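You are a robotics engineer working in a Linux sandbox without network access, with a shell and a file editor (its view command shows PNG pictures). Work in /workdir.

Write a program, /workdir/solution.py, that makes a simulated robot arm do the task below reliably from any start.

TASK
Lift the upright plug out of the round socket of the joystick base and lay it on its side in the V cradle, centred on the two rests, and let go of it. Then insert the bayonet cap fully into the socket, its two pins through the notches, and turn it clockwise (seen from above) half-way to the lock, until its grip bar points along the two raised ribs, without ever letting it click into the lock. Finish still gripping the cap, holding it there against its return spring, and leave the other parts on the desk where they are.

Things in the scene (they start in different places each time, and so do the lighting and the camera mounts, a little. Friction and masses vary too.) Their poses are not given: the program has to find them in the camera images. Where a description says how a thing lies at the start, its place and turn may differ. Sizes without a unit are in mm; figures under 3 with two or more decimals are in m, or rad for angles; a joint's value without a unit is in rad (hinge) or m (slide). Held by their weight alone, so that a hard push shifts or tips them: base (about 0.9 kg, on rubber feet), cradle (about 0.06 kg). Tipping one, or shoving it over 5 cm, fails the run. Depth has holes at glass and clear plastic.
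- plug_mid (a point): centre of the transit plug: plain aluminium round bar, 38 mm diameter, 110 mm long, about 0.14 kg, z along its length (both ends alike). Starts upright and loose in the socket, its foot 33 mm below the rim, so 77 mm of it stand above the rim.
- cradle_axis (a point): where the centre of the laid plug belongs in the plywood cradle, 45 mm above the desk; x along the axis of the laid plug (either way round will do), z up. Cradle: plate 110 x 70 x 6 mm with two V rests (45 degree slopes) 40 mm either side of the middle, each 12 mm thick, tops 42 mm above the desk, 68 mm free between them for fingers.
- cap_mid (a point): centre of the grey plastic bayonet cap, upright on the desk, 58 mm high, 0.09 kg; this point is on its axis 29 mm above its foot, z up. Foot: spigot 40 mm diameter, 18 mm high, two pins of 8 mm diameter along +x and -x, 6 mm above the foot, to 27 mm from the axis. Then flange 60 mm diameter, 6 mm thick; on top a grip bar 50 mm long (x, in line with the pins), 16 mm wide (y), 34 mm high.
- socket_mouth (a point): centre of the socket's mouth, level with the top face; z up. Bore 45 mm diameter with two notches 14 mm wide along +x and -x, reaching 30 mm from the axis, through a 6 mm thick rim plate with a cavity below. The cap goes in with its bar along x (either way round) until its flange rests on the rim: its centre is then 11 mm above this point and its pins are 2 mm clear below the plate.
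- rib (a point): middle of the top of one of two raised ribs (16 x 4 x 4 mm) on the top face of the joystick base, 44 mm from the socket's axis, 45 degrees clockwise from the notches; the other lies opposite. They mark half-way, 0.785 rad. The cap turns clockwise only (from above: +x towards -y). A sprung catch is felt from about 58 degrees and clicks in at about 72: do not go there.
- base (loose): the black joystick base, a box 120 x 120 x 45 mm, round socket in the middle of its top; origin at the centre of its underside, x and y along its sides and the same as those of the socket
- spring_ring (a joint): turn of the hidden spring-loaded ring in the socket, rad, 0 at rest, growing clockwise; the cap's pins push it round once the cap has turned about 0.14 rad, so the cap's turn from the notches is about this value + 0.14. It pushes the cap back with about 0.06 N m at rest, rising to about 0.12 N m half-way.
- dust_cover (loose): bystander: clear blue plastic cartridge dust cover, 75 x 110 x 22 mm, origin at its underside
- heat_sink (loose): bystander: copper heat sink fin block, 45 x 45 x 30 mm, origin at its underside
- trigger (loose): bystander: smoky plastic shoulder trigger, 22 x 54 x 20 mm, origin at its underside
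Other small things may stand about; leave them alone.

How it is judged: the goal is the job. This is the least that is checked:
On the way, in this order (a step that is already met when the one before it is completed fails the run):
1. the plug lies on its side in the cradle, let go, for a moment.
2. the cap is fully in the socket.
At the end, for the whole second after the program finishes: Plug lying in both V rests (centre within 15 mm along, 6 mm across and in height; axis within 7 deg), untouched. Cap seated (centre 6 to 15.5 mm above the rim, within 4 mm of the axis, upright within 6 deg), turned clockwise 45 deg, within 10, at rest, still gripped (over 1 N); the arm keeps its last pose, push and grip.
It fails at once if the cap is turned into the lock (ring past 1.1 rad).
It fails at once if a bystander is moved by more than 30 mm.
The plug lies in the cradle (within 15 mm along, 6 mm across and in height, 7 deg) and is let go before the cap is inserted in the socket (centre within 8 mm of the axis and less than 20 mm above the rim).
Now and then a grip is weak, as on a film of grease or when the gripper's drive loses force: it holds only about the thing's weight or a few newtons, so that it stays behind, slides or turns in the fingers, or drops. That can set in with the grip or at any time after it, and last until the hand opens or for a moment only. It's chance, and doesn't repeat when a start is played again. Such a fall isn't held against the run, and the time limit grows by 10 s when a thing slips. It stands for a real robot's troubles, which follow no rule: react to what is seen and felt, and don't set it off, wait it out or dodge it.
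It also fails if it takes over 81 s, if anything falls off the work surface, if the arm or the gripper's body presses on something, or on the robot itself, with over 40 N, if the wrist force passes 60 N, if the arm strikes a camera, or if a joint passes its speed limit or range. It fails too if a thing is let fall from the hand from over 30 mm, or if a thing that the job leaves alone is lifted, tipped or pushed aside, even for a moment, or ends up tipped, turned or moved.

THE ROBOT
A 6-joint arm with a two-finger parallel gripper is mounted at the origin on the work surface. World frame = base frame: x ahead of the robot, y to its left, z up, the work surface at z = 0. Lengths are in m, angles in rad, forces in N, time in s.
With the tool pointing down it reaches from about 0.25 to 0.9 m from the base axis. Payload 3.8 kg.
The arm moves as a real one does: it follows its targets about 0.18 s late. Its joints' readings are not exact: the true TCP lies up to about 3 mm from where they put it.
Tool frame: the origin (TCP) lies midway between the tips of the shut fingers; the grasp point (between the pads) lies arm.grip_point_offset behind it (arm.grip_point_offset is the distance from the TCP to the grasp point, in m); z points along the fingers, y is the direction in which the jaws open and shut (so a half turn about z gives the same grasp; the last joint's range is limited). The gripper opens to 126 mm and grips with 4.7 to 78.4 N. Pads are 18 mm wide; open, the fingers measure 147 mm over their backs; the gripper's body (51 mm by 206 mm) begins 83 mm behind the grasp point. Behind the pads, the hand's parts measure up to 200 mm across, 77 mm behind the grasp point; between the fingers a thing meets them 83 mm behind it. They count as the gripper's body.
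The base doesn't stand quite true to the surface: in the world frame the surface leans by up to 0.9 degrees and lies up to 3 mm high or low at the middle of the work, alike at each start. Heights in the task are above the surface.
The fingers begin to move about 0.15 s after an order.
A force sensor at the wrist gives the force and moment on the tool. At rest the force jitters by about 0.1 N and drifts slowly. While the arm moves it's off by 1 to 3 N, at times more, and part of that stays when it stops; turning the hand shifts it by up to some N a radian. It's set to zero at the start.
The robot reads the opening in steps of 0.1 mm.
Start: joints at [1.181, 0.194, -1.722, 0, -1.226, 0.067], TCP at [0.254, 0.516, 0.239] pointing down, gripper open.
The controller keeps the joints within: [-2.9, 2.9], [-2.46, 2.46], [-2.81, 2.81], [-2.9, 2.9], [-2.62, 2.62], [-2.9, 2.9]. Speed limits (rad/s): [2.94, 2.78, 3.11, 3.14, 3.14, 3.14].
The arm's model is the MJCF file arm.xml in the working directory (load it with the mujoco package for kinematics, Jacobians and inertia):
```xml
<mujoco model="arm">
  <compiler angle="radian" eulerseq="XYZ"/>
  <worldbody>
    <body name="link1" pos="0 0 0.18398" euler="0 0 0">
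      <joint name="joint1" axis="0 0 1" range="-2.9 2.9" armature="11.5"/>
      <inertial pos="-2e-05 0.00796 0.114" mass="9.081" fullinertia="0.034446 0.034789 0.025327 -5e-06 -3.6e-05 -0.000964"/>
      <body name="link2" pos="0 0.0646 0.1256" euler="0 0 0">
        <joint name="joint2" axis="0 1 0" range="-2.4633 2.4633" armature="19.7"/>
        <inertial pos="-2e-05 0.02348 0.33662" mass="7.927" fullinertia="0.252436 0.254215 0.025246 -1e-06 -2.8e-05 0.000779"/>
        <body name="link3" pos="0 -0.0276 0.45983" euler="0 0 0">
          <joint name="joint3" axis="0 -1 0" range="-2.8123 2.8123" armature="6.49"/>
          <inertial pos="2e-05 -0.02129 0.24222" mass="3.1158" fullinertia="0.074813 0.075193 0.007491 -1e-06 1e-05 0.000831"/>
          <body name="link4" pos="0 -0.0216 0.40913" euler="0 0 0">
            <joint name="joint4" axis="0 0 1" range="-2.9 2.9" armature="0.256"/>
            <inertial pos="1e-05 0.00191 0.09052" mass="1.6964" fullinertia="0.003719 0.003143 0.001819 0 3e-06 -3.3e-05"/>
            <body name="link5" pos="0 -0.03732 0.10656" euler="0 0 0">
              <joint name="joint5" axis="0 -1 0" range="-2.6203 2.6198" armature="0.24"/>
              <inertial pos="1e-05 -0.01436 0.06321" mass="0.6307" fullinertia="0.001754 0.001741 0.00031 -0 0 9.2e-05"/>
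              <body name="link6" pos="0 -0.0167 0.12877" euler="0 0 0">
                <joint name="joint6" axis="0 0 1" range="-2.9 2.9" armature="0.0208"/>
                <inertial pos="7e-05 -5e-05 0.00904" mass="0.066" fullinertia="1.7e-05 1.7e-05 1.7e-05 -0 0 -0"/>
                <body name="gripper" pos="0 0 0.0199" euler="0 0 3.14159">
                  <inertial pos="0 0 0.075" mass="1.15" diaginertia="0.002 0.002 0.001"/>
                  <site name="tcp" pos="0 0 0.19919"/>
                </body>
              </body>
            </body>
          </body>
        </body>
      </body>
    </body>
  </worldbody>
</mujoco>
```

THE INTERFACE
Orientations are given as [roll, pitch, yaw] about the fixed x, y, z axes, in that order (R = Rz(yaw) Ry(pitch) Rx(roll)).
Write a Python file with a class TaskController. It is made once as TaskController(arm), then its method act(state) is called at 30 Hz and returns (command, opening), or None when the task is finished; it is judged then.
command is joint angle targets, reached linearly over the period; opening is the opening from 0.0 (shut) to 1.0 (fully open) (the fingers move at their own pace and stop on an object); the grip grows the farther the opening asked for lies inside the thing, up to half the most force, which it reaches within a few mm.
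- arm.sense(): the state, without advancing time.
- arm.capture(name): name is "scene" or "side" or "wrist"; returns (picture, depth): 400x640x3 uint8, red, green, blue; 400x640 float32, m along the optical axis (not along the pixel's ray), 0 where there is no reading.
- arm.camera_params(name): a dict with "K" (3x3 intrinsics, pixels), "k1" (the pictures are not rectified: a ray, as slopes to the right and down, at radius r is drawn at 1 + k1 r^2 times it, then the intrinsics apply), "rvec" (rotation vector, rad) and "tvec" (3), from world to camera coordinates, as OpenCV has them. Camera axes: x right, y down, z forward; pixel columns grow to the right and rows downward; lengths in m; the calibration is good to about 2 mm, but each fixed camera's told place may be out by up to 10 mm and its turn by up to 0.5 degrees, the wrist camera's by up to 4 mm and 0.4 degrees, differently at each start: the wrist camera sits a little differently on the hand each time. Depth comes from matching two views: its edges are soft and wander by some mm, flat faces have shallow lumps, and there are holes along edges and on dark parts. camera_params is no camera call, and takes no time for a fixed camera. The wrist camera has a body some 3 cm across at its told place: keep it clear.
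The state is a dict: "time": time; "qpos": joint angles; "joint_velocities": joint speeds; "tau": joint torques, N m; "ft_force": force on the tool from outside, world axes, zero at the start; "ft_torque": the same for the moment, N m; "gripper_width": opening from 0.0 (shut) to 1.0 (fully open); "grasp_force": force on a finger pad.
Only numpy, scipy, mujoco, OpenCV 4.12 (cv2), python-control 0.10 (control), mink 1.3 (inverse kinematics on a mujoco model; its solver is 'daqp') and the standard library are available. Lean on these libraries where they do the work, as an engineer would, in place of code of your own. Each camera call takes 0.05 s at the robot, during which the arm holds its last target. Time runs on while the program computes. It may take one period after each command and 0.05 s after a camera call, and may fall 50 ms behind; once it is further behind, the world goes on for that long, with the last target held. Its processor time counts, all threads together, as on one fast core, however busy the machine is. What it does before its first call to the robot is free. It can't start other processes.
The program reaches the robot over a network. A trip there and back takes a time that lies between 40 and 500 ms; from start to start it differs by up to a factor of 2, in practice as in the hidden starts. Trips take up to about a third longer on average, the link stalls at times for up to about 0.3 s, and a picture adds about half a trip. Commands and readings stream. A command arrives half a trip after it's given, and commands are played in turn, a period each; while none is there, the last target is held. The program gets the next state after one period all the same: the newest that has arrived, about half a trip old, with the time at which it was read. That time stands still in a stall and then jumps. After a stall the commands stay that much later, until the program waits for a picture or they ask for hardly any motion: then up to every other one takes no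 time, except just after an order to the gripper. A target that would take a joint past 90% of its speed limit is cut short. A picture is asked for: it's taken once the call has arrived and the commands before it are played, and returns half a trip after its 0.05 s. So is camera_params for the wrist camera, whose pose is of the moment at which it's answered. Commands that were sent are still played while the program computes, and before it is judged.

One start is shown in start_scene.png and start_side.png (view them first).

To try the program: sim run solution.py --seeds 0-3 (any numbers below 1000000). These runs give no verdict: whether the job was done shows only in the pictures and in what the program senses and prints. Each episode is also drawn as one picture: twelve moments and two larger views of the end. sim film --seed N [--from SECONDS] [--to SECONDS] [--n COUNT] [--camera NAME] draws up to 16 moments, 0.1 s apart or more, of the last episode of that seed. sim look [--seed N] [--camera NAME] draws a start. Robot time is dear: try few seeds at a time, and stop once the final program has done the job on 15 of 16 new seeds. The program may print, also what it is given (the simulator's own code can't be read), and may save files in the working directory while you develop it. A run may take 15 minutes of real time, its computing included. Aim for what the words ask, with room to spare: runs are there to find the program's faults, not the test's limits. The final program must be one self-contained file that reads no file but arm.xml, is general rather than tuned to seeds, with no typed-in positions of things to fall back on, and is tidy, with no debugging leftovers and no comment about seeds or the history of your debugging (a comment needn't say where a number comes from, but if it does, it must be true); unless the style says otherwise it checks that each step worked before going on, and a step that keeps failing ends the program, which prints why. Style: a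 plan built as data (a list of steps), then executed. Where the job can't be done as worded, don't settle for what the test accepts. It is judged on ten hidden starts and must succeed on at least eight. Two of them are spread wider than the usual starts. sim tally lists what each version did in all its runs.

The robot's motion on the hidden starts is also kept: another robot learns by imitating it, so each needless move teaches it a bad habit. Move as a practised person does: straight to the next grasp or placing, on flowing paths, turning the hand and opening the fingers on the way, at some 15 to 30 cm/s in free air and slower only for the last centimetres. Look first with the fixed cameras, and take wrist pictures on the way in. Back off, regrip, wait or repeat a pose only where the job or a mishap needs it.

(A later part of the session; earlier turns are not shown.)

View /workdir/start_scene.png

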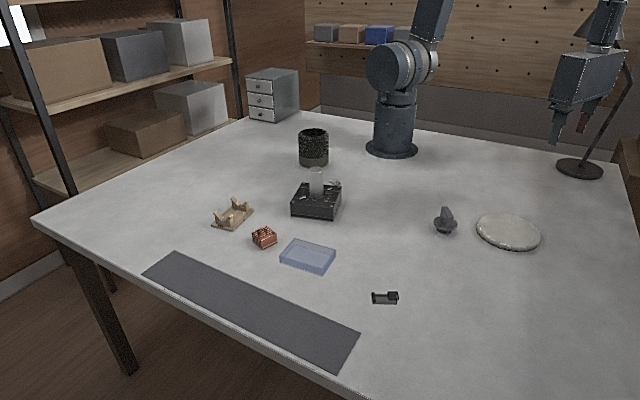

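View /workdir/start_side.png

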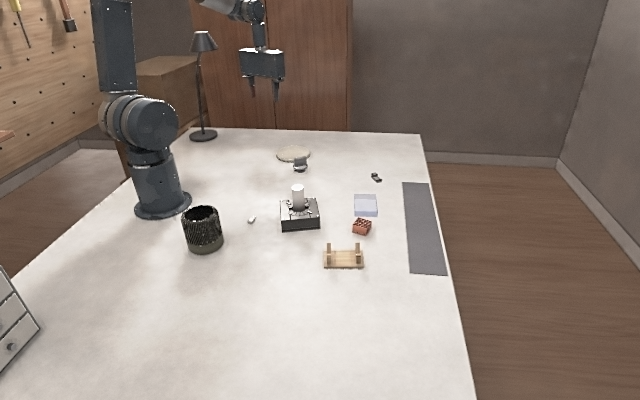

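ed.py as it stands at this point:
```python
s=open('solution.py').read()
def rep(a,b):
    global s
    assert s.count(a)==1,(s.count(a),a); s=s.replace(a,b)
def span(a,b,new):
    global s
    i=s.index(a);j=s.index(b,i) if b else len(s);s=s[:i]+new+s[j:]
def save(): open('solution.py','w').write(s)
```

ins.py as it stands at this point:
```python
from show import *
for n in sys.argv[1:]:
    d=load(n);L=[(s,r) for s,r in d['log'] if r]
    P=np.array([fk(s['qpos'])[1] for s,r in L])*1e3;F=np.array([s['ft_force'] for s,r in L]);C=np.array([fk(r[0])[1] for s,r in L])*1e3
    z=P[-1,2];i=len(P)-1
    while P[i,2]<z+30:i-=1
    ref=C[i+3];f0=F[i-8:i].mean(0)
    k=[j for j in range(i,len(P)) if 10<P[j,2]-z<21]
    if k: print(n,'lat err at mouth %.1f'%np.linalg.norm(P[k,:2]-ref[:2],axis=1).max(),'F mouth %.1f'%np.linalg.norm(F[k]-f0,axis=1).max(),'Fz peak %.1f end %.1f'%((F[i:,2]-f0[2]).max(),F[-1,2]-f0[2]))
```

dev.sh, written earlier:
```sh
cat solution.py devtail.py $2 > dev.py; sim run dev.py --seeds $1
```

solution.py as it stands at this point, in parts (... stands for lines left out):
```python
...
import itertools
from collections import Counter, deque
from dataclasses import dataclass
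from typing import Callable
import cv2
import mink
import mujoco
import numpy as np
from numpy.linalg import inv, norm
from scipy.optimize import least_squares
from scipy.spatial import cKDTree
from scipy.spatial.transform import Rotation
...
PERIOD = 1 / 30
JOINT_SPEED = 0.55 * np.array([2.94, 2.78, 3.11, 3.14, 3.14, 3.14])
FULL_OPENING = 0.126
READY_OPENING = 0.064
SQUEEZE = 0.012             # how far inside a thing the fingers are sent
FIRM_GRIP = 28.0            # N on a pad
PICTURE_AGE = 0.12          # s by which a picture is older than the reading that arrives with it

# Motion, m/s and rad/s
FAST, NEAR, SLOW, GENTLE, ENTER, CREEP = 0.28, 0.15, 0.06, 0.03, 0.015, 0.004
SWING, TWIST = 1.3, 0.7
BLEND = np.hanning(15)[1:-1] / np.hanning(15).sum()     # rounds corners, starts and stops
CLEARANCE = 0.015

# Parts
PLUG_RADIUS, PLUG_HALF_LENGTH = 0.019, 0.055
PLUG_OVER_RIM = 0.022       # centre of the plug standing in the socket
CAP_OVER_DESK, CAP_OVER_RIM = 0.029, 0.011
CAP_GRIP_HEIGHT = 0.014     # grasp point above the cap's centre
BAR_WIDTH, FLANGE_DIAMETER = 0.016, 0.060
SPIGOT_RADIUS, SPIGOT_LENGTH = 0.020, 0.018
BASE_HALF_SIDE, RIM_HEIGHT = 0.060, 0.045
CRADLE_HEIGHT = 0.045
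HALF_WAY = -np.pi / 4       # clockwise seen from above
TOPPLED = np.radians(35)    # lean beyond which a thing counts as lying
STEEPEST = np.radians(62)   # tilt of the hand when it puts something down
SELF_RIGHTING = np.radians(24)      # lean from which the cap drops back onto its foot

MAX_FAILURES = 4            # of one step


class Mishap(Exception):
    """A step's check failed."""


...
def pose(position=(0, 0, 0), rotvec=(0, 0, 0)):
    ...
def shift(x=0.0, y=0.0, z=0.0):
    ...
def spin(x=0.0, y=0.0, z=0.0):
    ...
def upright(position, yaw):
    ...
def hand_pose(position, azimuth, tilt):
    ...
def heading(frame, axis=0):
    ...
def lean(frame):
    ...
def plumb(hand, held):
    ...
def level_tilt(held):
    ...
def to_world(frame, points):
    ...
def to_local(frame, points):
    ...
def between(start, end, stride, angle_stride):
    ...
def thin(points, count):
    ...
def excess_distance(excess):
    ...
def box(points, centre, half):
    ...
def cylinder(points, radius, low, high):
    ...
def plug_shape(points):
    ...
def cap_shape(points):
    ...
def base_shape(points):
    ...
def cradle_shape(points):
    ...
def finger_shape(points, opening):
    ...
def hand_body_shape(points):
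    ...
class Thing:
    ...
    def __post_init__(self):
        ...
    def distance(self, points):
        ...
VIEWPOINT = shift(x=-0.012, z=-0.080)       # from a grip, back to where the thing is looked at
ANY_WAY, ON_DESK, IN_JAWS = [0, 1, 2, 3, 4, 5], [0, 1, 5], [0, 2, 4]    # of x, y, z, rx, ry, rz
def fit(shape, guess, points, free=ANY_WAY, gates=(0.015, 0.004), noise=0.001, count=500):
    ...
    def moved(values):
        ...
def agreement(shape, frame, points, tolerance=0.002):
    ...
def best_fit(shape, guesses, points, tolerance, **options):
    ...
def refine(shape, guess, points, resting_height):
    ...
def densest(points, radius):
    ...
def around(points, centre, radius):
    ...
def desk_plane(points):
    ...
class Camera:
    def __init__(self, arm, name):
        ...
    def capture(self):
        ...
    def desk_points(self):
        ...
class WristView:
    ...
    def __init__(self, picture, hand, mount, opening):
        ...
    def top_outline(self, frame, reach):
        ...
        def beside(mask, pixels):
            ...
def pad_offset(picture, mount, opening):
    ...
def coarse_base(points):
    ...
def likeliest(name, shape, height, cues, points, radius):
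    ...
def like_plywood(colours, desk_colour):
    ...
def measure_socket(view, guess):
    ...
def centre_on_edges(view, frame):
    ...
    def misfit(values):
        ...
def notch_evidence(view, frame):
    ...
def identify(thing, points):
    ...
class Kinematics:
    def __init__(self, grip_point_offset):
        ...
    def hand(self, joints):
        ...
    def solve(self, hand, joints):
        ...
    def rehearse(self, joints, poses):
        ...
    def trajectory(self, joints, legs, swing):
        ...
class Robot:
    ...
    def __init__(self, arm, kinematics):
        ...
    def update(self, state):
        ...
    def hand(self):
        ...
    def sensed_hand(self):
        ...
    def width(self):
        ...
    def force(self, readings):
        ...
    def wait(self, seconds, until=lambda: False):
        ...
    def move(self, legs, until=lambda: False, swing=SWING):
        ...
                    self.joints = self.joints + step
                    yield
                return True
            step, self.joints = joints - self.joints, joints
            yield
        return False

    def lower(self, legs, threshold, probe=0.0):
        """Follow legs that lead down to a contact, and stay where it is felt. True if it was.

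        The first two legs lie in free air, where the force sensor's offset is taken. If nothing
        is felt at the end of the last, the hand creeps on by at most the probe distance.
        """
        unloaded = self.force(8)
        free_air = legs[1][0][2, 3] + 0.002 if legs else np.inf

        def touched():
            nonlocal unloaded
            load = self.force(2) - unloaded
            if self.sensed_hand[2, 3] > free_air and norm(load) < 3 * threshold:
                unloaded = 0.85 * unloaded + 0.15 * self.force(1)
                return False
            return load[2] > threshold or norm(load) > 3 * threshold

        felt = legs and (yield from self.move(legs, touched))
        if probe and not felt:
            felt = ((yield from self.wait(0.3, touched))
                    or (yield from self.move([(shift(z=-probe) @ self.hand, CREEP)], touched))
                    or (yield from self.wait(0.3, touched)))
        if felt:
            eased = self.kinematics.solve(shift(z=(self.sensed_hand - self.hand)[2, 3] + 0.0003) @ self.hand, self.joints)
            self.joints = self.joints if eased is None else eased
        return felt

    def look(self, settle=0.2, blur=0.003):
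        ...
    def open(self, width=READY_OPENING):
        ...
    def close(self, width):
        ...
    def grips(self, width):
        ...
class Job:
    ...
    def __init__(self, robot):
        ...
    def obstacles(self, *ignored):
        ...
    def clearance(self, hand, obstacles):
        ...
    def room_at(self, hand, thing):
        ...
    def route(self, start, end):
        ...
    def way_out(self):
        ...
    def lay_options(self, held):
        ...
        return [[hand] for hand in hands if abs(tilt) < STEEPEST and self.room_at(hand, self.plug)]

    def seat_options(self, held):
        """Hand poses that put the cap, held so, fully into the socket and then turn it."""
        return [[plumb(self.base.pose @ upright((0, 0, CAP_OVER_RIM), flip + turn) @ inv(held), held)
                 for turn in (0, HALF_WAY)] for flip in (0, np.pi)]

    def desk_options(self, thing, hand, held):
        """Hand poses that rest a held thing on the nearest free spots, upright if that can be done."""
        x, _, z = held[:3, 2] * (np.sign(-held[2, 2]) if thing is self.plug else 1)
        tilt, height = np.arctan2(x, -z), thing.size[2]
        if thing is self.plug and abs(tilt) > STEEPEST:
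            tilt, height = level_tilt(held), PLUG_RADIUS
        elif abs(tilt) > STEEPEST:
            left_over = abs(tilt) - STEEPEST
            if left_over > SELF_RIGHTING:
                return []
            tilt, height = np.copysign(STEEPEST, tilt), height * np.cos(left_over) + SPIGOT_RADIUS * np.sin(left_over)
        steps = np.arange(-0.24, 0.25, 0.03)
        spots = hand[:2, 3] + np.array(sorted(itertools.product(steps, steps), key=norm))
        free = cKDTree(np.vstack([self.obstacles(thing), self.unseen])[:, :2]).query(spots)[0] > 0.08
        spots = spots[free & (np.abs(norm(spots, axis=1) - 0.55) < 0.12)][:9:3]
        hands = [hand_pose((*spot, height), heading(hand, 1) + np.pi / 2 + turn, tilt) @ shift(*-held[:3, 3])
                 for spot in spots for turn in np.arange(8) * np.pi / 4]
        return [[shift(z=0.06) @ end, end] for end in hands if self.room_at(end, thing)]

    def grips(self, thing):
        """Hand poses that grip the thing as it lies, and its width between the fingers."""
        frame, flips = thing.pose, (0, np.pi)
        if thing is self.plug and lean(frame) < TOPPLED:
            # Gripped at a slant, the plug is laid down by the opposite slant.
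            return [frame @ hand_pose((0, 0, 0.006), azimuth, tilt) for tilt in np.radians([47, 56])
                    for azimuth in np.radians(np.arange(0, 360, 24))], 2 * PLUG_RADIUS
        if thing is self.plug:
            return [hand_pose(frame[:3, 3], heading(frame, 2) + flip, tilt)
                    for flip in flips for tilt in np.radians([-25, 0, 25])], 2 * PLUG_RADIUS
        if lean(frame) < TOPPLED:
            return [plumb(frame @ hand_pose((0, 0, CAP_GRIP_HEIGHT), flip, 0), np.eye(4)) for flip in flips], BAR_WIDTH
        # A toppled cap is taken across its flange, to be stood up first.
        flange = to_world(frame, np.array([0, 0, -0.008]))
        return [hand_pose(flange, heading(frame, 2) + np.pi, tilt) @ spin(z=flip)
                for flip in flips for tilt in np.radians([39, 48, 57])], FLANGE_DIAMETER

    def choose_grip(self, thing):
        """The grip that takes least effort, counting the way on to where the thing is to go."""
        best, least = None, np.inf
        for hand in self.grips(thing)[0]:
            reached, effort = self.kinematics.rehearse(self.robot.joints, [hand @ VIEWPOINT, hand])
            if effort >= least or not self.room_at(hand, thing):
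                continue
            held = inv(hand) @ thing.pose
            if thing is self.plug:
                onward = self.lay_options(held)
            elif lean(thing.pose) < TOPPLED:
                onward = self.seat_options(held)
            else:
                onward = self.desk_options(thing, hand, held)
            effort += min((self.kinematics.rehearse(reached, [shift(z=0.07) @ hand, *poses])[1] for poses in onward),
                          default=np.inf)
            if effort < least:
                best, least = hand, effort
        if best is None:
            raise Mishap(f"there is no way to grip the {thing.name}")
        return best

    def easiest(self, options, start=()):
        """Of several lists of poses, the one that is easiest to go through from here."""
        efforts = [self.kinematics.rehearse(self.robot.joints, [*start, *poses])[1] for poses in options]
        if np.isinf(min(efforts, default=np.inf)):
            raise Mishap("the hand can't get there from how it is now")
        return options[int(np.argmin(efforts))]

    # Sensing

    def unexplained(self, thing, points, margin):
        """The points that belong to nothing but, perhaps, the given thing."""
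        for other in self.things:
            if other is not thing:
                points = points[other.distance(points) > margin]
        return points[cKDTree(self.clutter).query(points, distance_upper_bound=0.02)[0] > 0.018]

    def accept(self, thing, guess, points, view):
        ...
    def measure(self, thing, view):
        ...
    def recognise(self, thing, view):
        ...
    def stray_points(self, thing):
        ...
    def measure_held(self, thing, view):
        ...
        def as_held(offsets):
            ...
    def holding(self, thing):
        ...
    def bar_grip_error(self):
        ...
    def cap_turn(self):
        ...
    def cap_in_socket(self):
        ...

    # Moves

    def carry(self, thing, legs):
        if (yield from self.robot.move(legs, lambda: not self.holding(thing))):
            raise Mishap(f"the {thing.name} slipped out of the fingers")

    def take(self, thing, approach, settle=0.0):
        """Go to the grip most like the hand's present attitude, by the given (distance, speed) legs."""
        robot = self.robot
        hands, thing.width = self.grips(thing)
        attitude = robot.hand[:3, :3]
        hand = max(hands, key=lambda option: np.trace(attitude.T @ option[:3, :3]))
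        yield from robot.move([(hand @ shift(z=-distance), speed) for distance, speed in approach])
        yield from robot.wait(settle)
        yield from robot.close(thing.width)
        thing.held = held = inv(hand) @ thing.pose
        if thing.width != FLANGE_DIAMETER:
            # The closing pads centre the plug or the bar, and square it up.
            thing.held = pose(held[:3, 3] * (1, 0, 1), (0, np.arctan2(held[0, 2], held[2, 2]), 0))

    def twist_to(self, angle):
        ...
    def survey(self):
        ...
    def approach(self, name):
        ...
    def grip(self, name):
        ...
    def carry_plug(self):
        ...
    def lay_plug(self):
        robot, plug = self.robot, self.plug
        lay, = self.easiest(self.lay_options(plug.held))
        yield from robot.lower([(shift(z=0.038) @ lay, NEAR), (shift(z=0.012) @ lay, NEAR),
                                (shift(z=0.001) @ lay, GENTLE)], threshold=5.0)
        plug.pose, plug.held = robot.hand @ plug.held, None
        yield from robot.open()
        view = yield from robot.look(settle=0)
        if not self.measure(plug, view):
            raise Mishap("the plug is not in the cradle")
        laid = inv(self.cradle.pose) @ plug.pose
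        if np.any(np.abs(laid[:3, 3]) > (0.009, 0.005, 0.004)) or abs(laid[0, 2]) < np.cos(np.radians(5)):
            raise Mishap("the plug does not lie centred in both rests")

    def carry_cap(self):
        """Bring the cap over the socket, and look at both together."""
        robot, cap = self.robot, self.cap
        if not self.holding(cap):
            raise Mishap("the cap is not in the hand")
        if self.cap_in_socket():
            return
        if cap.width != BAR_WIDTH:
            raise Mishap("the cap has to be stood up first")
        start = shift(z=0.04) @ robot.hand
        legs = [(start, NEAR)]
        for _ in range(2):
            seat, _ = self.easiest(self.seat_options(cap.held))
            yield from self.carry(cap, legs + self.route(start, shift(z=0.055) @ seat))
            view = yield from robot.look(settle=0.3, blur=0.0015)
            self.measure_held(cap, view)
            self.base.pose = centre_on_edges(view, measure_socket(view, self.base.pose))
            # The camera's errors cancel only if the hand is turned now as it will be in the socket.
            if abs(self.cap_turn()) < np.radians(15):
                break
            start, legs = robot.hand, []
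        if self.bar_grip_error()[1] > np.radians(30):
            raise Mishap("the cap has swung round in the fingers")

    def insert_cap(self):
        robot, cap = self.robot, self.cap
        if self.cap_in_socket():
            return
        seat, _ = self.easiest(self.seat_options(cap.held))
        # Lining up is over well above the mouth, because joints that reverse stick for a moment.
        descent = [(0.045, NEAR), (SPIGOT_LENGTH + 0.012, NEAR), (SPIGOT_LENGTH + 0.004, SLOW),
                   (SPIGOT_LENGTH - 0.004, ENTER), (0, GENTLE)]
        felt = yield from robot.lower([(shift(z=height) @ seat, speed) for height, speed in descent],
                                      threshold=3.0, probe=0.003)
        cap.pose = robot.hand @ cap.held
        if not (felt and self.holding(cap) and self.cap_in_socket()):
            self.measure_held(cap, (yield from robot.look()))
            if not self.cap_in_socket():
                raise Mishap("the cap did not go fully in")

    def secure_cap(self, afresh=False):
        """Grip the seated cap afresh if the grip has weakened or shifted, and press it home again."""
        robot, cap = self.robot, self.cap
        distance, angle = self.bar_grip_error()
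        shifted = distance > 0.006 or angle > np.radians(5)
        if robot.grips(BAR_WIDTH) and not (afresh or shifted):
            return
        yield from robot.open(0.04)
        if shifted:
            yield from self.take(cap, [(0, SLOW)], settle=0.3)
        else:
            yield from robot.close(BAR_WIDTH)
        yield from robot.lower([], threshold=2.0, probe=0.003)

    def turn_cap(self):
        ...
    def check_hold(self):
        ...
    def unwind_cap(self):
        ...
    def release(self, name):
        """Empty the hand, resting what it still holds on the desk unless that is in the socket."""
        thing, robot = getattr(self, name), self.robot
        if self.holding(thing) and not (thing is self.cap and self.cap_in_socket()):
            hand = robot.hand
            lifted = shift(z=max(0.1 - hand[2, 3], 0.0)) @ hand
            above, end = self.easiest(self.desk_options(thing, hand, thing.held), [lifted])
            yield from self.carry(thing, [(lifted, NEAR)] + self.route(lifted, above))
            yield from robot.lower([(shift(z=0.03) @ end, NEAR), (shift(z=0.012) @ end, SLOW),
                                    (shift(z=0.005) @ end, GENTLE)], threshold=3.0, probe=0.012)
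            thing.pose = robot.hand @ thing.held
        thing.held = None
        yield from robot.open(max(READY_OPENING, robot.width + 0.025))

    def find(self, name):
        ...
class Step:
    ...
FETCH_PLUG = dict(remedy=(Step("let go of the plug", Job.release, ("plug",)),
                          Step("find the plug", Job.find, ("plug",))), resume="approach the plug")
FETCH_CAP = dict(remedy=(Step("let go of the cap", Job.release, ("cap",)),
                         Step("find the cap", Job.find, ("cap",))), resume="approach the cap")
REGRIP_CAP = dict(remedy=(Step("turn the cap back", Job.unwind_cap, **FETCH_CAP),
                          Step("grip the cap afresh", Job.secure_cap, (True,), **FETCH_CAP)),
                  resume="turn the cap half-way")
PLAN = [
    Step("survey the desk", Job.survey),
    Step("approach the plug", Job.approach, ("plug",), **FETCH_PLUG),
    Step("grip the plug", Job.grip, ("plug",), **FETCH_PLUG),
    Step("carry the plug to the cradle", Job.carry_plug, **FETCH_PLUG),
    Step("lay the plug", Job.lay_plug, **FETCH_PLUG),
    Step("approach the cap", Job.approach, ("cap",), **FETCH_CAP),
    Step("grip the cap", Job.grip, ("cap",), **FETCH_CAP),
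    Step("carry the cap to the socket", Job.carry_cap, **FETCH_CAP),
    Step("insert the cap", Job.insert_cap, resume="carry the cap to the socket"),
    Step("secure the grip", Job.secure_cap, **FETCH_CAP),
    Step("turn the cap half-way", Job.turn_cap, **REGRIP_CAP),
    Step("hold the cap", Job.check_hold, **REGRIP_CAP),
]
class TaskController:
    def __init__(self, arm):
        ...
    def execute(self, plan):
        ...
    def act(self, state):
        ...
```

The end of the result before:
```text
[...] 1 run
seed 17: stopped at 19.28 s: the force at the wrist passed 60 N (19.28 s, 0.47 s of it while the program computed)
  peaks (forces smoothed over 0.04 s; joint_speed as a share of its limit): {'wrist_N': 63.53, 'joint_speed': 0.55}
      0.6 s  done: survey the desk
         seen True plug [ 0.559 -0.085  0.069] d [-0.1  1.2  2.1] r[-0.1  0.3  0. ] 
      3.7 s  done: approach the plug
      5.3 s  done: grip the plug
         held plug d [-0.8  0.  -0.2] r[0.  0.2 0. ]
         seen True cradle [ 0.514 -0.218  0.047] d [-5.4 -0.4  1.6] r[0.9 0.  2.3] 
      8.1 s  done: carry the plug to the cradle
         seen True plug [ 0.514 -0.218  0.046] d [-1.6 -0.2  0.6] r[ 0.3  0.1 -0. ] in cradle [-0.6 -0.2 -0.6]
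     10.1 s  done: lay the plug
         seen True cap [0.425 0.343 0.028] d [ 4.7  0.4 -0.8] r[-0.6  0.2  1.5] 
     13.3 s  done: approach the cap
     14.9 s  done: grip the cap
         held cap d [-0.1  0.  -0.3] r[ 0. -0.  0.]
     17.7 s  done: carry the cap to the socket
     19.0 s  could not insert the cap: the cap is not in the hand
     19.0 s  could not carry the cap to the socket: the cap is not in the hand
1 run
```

```bash
cd /workdir; python - <<'E'
from ed import *
span("    def lower(","    def look(",'''    def lower(self, legs, threshold, probe, lost):
        """Follow legs that lead down to a contact, and stay where it is felt. True if it was.

        The first two legs lie in free air, where the force sensor's offset is taken. If nothing
        is felt at the end of the last, the hand creeps on by at most the probe distance.
        The descent is broken off as soon as lost() holds.
        """
        unloaded = self.force(8)
        free_air = legs[1][0][2, 3] + 0.002 if legs else np.inf
        goal = (legs[-1][0] if legs else self.hand)[2, 3]

        def touched():
            nonlocal unloaded
            load = self.force(2) - unloaded
            if self.sensed_hand[2, 3] > free_air and norm(load) < 3 * threshold:
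                unloaded = 0.85 * unloaded + 0.15 * self.force(1)
                return lost()
            return lost() or load[2] > threshold or norm(load) > 3 * threshold

        felt = legs and (yield from self.move(legs, touched))
        if probe and not felt:
            felt = ((yield from self.wait(0.3, touched))
                    or (yield from self.move([(shift(z=-probe) @ self.hand, CREEP)], touched))
                    or (yield from self.wait(0.3, touched)))
        if felt:
            # The targets run ahead of the arm: take them back, well back if the stop came early.
            height = self.sensed_hand[2, 3]
            height += 0.003 if height > goal + 0.005 else 0.0003
            eased = self.kinematics.solve(shift(z=height - self.hand[2, 3]) @ self.hand, self.joints)
            self.joints = self.joints if eased is None else eased
        return felt

''')
rep('''    def take(self''','''    def lower(self, thing, legs, threshold, probe=0.0):
        felt = yield from self.robot.lower(legs, threshold, probe, lambda: not self.holding(thing))
        if not self.holding(thing):
            raise Mishap(f"the {thing.name} slipped out of the fingers")
        thing.pose = self.robot.hand @ thing.held
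        return felt

    def take(self''')
span("        yield from robot.lower([(shift(z=0.038)","        yield from robot.open()\n",'''        yield from self.lower(plug, [(shift(z=0.038) @ lay, NEAR), (shift(z=0.012) @ lay, NEAR),
                                     (shift(z=0.001) @ lay, GENTLE)], threshold=5.0)
        if (robot.hand - lay)[2, 3] > 0.015:
            raise Mishap("the plug met something above the rests")
        plug.held = None
''')
span("        descent = [","            self.measure_held(cap, (yield",'''        descent = [(HOVER - 0.005, SLOW), (SPIGOT_LENGTH + 0.004, GENTLE), (SPIGOT_LENGTH - 0.004, ENTER), (0, GENTLE)]
        felt = yield from self.lower(cap, [(shift(z=height) @ seat, speed) for height, speed in descent],
                                     threshold=3.0, probe=0.003)
        if not (felt and self.cap_in_socket()):
''')
rep("shift(z=0.055) @ seat","shift(z=HOVER) @ seat")
rep("CLEARANCE = 0.015\n","CLEARANCE = 0.015\nHOVER = 0.036               # the cap above its seat, when the socket is looked at\n")
rep("yield from robot.lower([], threshold=2.0, probe=0.003)","yield from self.lower(cap, [], threshold=2.0, probe=0.003)")
span("            yield from robot.lower([(shift(z=0.03) @ end","        thing.held = None\n        yield from robot.open(max",'''            yield from self.lower(thing, [(shift(z=0.03) @ end, NEAR), (shift(z=0.012) @ end, SLOW),
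                                          (shift(z=0.005) @ end, GENTLE)], threshold=3.0, probe=0.012)
''')
rep('''        start = shift(z=0.04) @ robot.hand
        legs = [(start, NEAR)]
''','''        start = shift(z=0.02 if cap.pose[2, 3] > RIM_HEIGHT else 0.05) @ robot.hand
        legs = [(start, NEAR)]
''')
rep("start = shift(z=0.02 if cap.pose[2, 3] > RIM_HEIGHT else 0.05) @ robot.hand","start = shift(z=np.clip(0.095 - cap.pose[2, 3], 0.015, 0.055)) @ robot.hand")
span("    def desk_options(","    def easiest(",'''    def desk_options(self, thing, hand, held):
        """Hand poses that rest a held thing on the nearest free spots, upright if that can be done."""
        x, _, z = held[:3, 2] * (np.sign(-held[2, 2]) if thing is self.plug else 1)
        needed = np.arctan2(x, -z)
        tilt = np.clip(needed, -STEEPEST, STEEPEST)
        left_over = abs(needed - tilt)
        height = thing.size[2] * np.cos(left_over) + SPIGOT_RADIUS * np.sin(left_over)
        stays_toppled = thing is self.cap and left_over > SELF_RIGHTING
        if thing is self.plug and left_over > 0:
            tilt, height = level_tilt(held), PLUG_RADIUS
        elif stays_toppled:
            tilt, height = needed - np.copysign(lean(thing.pose), needed), TOPPLED_CAP_HEIGHT
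        steps = np.arange(-0.24, 0.25, 0.03)
        spots = hand[:2, 3] + np.array(sorted(itertools.product(steps, steps), key=norm))
        free = cKDTree(np.vstack([self.obstacles(thing), self.unseen])[:, :2]).query(spots)[0] > 0.08
        spots = spots[free & (np.abs(norm(spots, axis=1) - 0.55) < 0.12)][:15:5]
        hands = [hand_pose((*spot, height), heading(hand, 1) + np.pi / 2 + turn, tilt) @ shift(*-held[:3, 3])
                 for spot in spots for turn in np.arange(8) * np.pi / 4]
        if stays_toppled:
            # With its bar pointing away from the robot, the next grip can stand it up.
            hands = [end for end in hands if np.cos(heading(end @ held, 2) - heading(end, 3)) > 0.6]
        return [[shift(z=0.06) @ end, end] for end in hands if self.room_at(end, thing)]

    def grips(self, thing):
        """Hand poses that grip the thing as it lies, and its width between the fingers."""
        frame, flips = thing.pose, (0, np.pi)
        if thing is self.plug and lean(frame) < TOPPLED:
            # Gripped at a slant, the plug is laid down by the opposite slant.
            return [frame @ hand_pose((0, 0, 0.006), azimuth, tilt) for tilt in np.radians([47, 56])
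                    for azimuth in np.radians(np.arange(0, 360, 24))], 2 * PLUG_RADIUS
        if thing is self.plug:
            return [hand_pose(frame[:3, 3] + along * frame[:3, 2], heading(frame, 2) + flip, tilt)
                    for along in (0, -0.02, 0.02, -0.04, 0.04) for flip in flips
                    for tilt in np.radians([0, -25, 25])], 2 * PLUG_RADIUS
        if lean(frame) < TOPPLED:
            return [plumb(frame @ hand_pose((0, 0, CAP_GRIP_HEIGHT), flip, 0), np.eye(4)) for flip in flips], BAR_WIDTH
        # A toppled cap is taken across its flange, to be stood up first.
        flange = to_world(frame, np.array([0, 0, -0.008]))
        return [hand_pose(flange, heading(frame, 2) + np.pi, tilt) @ spin(z=flip)
                for flip in flips for tilt in np.radians([39, 50, 0])], FLANGE_DIAMETER

    def choose_grip(self, thing):
        """The grip that takes least effort, counting the way on to where the thing is to go."""
        def to_goal(hand, held):
            if thing is self.plug:
                return self.lay_options(held)
            return self.seat_options(held) if lean(thing.pose) < TOPPLED else []

        def to_desk(hand, held):
            return self.desk_options(thing, hand, held)

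        for onward in (to_goal, to_desk):
            best, least = None, np.inf
            for hand in self.grips(thing)[0]:
                held = inv(hand) @ thing.pose
                reached, effort = self.kinematics.rehearse(self.robot.joints, [hand @ VIEWPOINT, hand])
                effort += 100 * norm(held[:3, 3])       # an off-centre grip is a last resort
                if effort >= least or not self.room_at(hand, thing):
                    continue
                for poses in onward(hand, held):
                    total = effort + self.kinematics.rehearse(reached, [shift(z=0.07) @ hand, *poses])[1]
                    if thing is self.cap and lean(poses[-1] @ held) > TOPPLED:
                        total += 20                     # and so is leaving the cap toppled
                    if total < least:
                        best, least = hand, total
            if best is not None:
                return best
        raise Mishap(f"there is no way to grip the {thing.name}")

''')
rep("CAP_OVER_DESK, CAP_OVER_RIM = 0.029, 0.011","CAP_OVER_DESK, CAP_OVER_RIM, TOPPLED_CAP_HEIGHT = 0.029, 0.011, 0.025")
rep('''        attitude = robot.hand[:3, :3]
        hand = max(hands, key=lambda option: np.trace(attitude.T @ option[:3, :3]))
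''','''        planned = robot.hand @ inv(VIEWPOINT)
        hand = min(hands, key=lambda option: norm(option - planned))
''')
rep("Go to the grip most like the hand's present attitude, by the given (distance, speed) legs.","Go to the grip that the hand is lined up for, by the given (distance, speed) legs, and close.")
rep("MAX_FAILURES = 4 ","MAX_FAILURES = 5 ")
save()
E
for x in "12 f_cdrop.py" "16 f_pivot.py" "17 f_cins.py" "18"; do sh dev.sh $x | tee out.txt| grep -v "socket d\|drawn\|printed"; done;  python ins.py $(grep -o 'log [0-9]*' out.txt | cut -c5-)
```

```text
seed 12: ran (32.37 s, 0.95 s of it while the program computed)
  peaks (forces smoothed over 0.04 s; joint_speed as a share of its limit): {'wrist_N': 6.62, 'joint_speed': 0.55}
      0.7 s  done: survey the desk
         seen True plug [ 0.561 -0.069  0.069] d [10.3 -0.   1.8] r[-0.2 -0.7  0. ] 
      3.9 s  done: approach the plug
      5.6 s  done: grip the plug
         held plug d [ 0.2  0.  -0.4] r[ 0.  -0.1  0. ]
         seen True cradle [ 0.471 -0.331  0.049] d [9.7 3.3 3.9] r[-0.1 -0.2 -4.3] 
      8.5 s  done: carry the plug to the cradle
         seen True plug [ 0.471 -0.332  0.048] d [-1.9  0.4  0.2] r[-0.4  0.2  0. ] in cradle [ 0.2 -0.4 -0.9]
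     10.5 s  done: lay the plug
         seen True cap [0.383 0.28  0.031] d [-8.1 -3.8  1.7] r[-0.2  0.3  4.1] 
     14.1 s  done: approach the cap
     15.8 s  done: grip the cap
     17.7 s  could not carry the cap to the socket: the cap slipped out of the fingers
     18.0 s  done: let go of the cap
         recognise False [383.1 280.5  30.7] r[ -0.5  -0.2 155.4] lean 0
         recognise True [451.  171.8  30.3] r[ -0.5  -0.1 -36.6] lean 0
         seen True cap [0.451 0.172 0.031] d [-0.2 -0.5  0.2] r[0.4 0.1 1.7] 
     21.4 s  done: find the cap
         seen True cap [0.451 0.171 0.03 ] d [ 0.6  0.1 -0.3] r[-0.   0.   4.3] 
     22.8 s  done: approach the cap
     24.4 s  done: grip the cap
         held cap d [-0.7  0.  -0.4] r[0. 0. 0.]
         edges d [ 1.8 -0.1  0. ] r[-0.   0.   0.3] vs before [-1.9 -0.7  0.6] r[ 0.1 -0.2  0.3]
     26.7 s  done: carry the cap to the socket
     28.8 s  done: insert the cap
     28.8 s  done: secure the grip
         held cap d [-0.1  0.  -0. ] r[0. 0. 0.]
         edges d [ 1.6 -2.1 -0. ] r[-0.   0.   0.1] vs before [-0.1 -0.8  0.1] r[-0.  -0.1  0.2]
     30.8 s  done: turn the cap half-way
     30.9 s  done: hold the cap
    the job is done
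    end turn -44.8 [-0.1 -0.  11.2] r[  0.4  -0.1 135.2] Fz 6.4 log 2420
1 run
seed 16: stopped at 12.88 s: the force at the wrist passed 60 N (12.88 s, 0.53 s of it while the program computed)
  peaks (forces smoothed over 0.04 s; joint_speed as a share of its limit): {'wrist_N': 67.34, 'joint_speed': 0.47}
      0.8 s  done: survey the desk
         seen True plug [0.643 0.086 0.063] d [ 3.3  6.3 -3.7] r[ 0.1 -0.1 -0. ] 
      4.0 s  done: approach the plug
      5.6 s  done: grip the plug
      8.4 s  could not carry the plug to the cradle: the plug is not in the hand
      8.7 s  done: let go of the plug
         recognise True [647.2 239.5  24.8] r[ 90.3  52.2 -90.9] lean 90
         seen True plug [0.649 0.242 0.025] d [-0.3  0.3 -2.8] r[-0.1  0.   0. ] in cradle [ -3.7  22.6 -19.9]
      9.8 s  done: find the plug
         seen True plug [0.648 0.237 0.023] d [2.1 1.3 4.9] r[-0.2  0.   0. ] in cradle [ -3.7  17.6 -21.9]
     11.9 s  done: approach the plug
1 run
seed 17: ran (27.01 s, 1.02 s of it while the program computed)
  peaks (forces smoothed over 0.04 s; joint_speed as a share of its limit): {'wrist_N': 42.16, 'joint_speed': 0.55}
      0.6 s  done: survey the desk
         seen True plug [ 0.559 -0.085  0.069] d [0.2 1.6 2.3] r[0. 0. 0.] 
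      3.7 s  done: approach the plug
      5.2 s  done: grip the plug
         held plug d [-1.2  0.  -0.3] r[0.  0.4 0. ]
         seen True cradle [ 0.514 -0.218  0.046] d [-5.5 -0.5  1.4] r[0.8 0.2 2.1] 
      8.0 s  done: carry the plug to the cradle
         seen True plug [ 0.514 -0.217  0.046] d [-1.7 -0.3  0.3] r[ 0.1  0.3 -0. ] in cradle [-0.3 -0.3 -0.7]
     10.0 s  done: lay the plug
         seen True cap [0.426 0.342 0.028] d [ 4.4 -1.3 -0.6] r[-0.5  0.3 -1.5] 
     13.2 s  done: approach the cap
     14.9 s  done: grip the cap
         held cap d [-0.4  0.  -0.5] r[ 0.  -0.1  0. ]
         edges d [0.9 1.  0. ] r[0.  0.  0.6] vs before [ 4.3 -1.2  0.6] r[-0.3 -0.4  0.3]
     17.8 s  done: carry the cap to the socket
     18.6 s  could not insert the cap: the cap slipped out of the fingers
     18.6 s  could not carry the cap to the socket: the cap is not in the hand
     18.9 s  done: let go of the cap
         recognise True [566.6 -75.1  71.3] r[  5.8  44.2 162.1] lean 31
         seen True cap [ 0.567 -0.075  0.072] d [ 0.2 -0.1  0.6] r[ 1.1  0.2 -0.2] 
     20.1 s  done: find the cap
         seen True cap [ 0.563 -0.084  0.059] d [  1.4   2.2 -15.9] r[-33.5  -0.7   1.6] 
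     21.8 s  done: approach the cap
     23.7 s  done: grip the cap
     23.7 s  done: carry the cap to the socket
     23.7 s  done: insert the cap
     23.7 s  done: secure the grip
         held cap d [-0.5  0.  -0.5] r[0.  1.5 0. ]
         edges d [ 1.3 -1.8  0. ] r[-0.  -0.  -0.6] vs before [-0.1 -3.1  0.3] r[-0.1  0.1  0.1]
     25.5 s  done: turn the cap half-way
     25.6 s  done: hold the cap
    the job is done
    end turn -44.6 [ 2.4  1.6 11.4] r[  0.2  -0.8 135.4] Fz 13.1 log 4152
1 run
seed 18: ran (22.46 s, 0.46 s of it while the program computed)
  peaks (forces smoothed over 0.04 s; joint_speed as a share of its limit): {'wrist_N': 10.84, 'joint_speed': 0.55}
      0.7 s  done: survey the desk
         seen True plug [0.542 0.111 0.064] d [ 1.9 -3.2 -2.9] r[ 0.3  0.  -0. ] 
      4.0 s  done: approach the plug
      5.6 s  done: grip the plug
         held plug d [-0.6  0.   0.1] r[0.  0.5 0. ]
         seen True cradle [ 0.449 -0.14   0.049] d [ 5.4 -6.   4.2] r[-0.3 -0.1  1.2] 
      8.5 s  done: carry the plug to the cradle
         seen True plug [ 0.449 -0.14   0.049] d [-1.6  0.2  0.4] r[ 0.   0.2 -0. ] in cradle [ 0.4 -0.2 -0.6]
     10.5 s  done: lay the plug
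         seen True cap [0.395 0.154 0.03 ] d [ 0.  -2.   1.1] r[-0.4 -0.3 -4. ] 
     12.9 s  done: approach the cap
     14.6 s  done: grip the cap
         held cap d [ 0.1  0.  -0.6] r[ 0.  -0.5  0. ]
         edges d [-0.7  1.  -0. ] r[ 0.   0.  -0.5] vs before [0.2 2.7 4.2] r[0.1 0.3 1. ]
     16.5 s  done: carry the cap to the socket
     18.9 s  done: insert the cap
     18.9 s  done: secure the grip
         held cap d [ 0.1  0.  -0. ] r[0.  0.2 0. ]
         edges d [-1.1  1.7  0. ] r[0.  0.  0.1] vs before [-1.2 -1.4 -0.1] r[-0. -0. -0.]
     20.9 s  done: turn the cap half-way
     21.0 s  done: hold the cap
    the job is done
    end turn -44.5 [-0.1  0.5 11.3] r[ -0.4  -0.1 -44.5] Fz 6.6 log 5109
1 run
5109 lat err at mouth 0.2 F mouth 1.0 Fz peak 10.1 end 7.6
```

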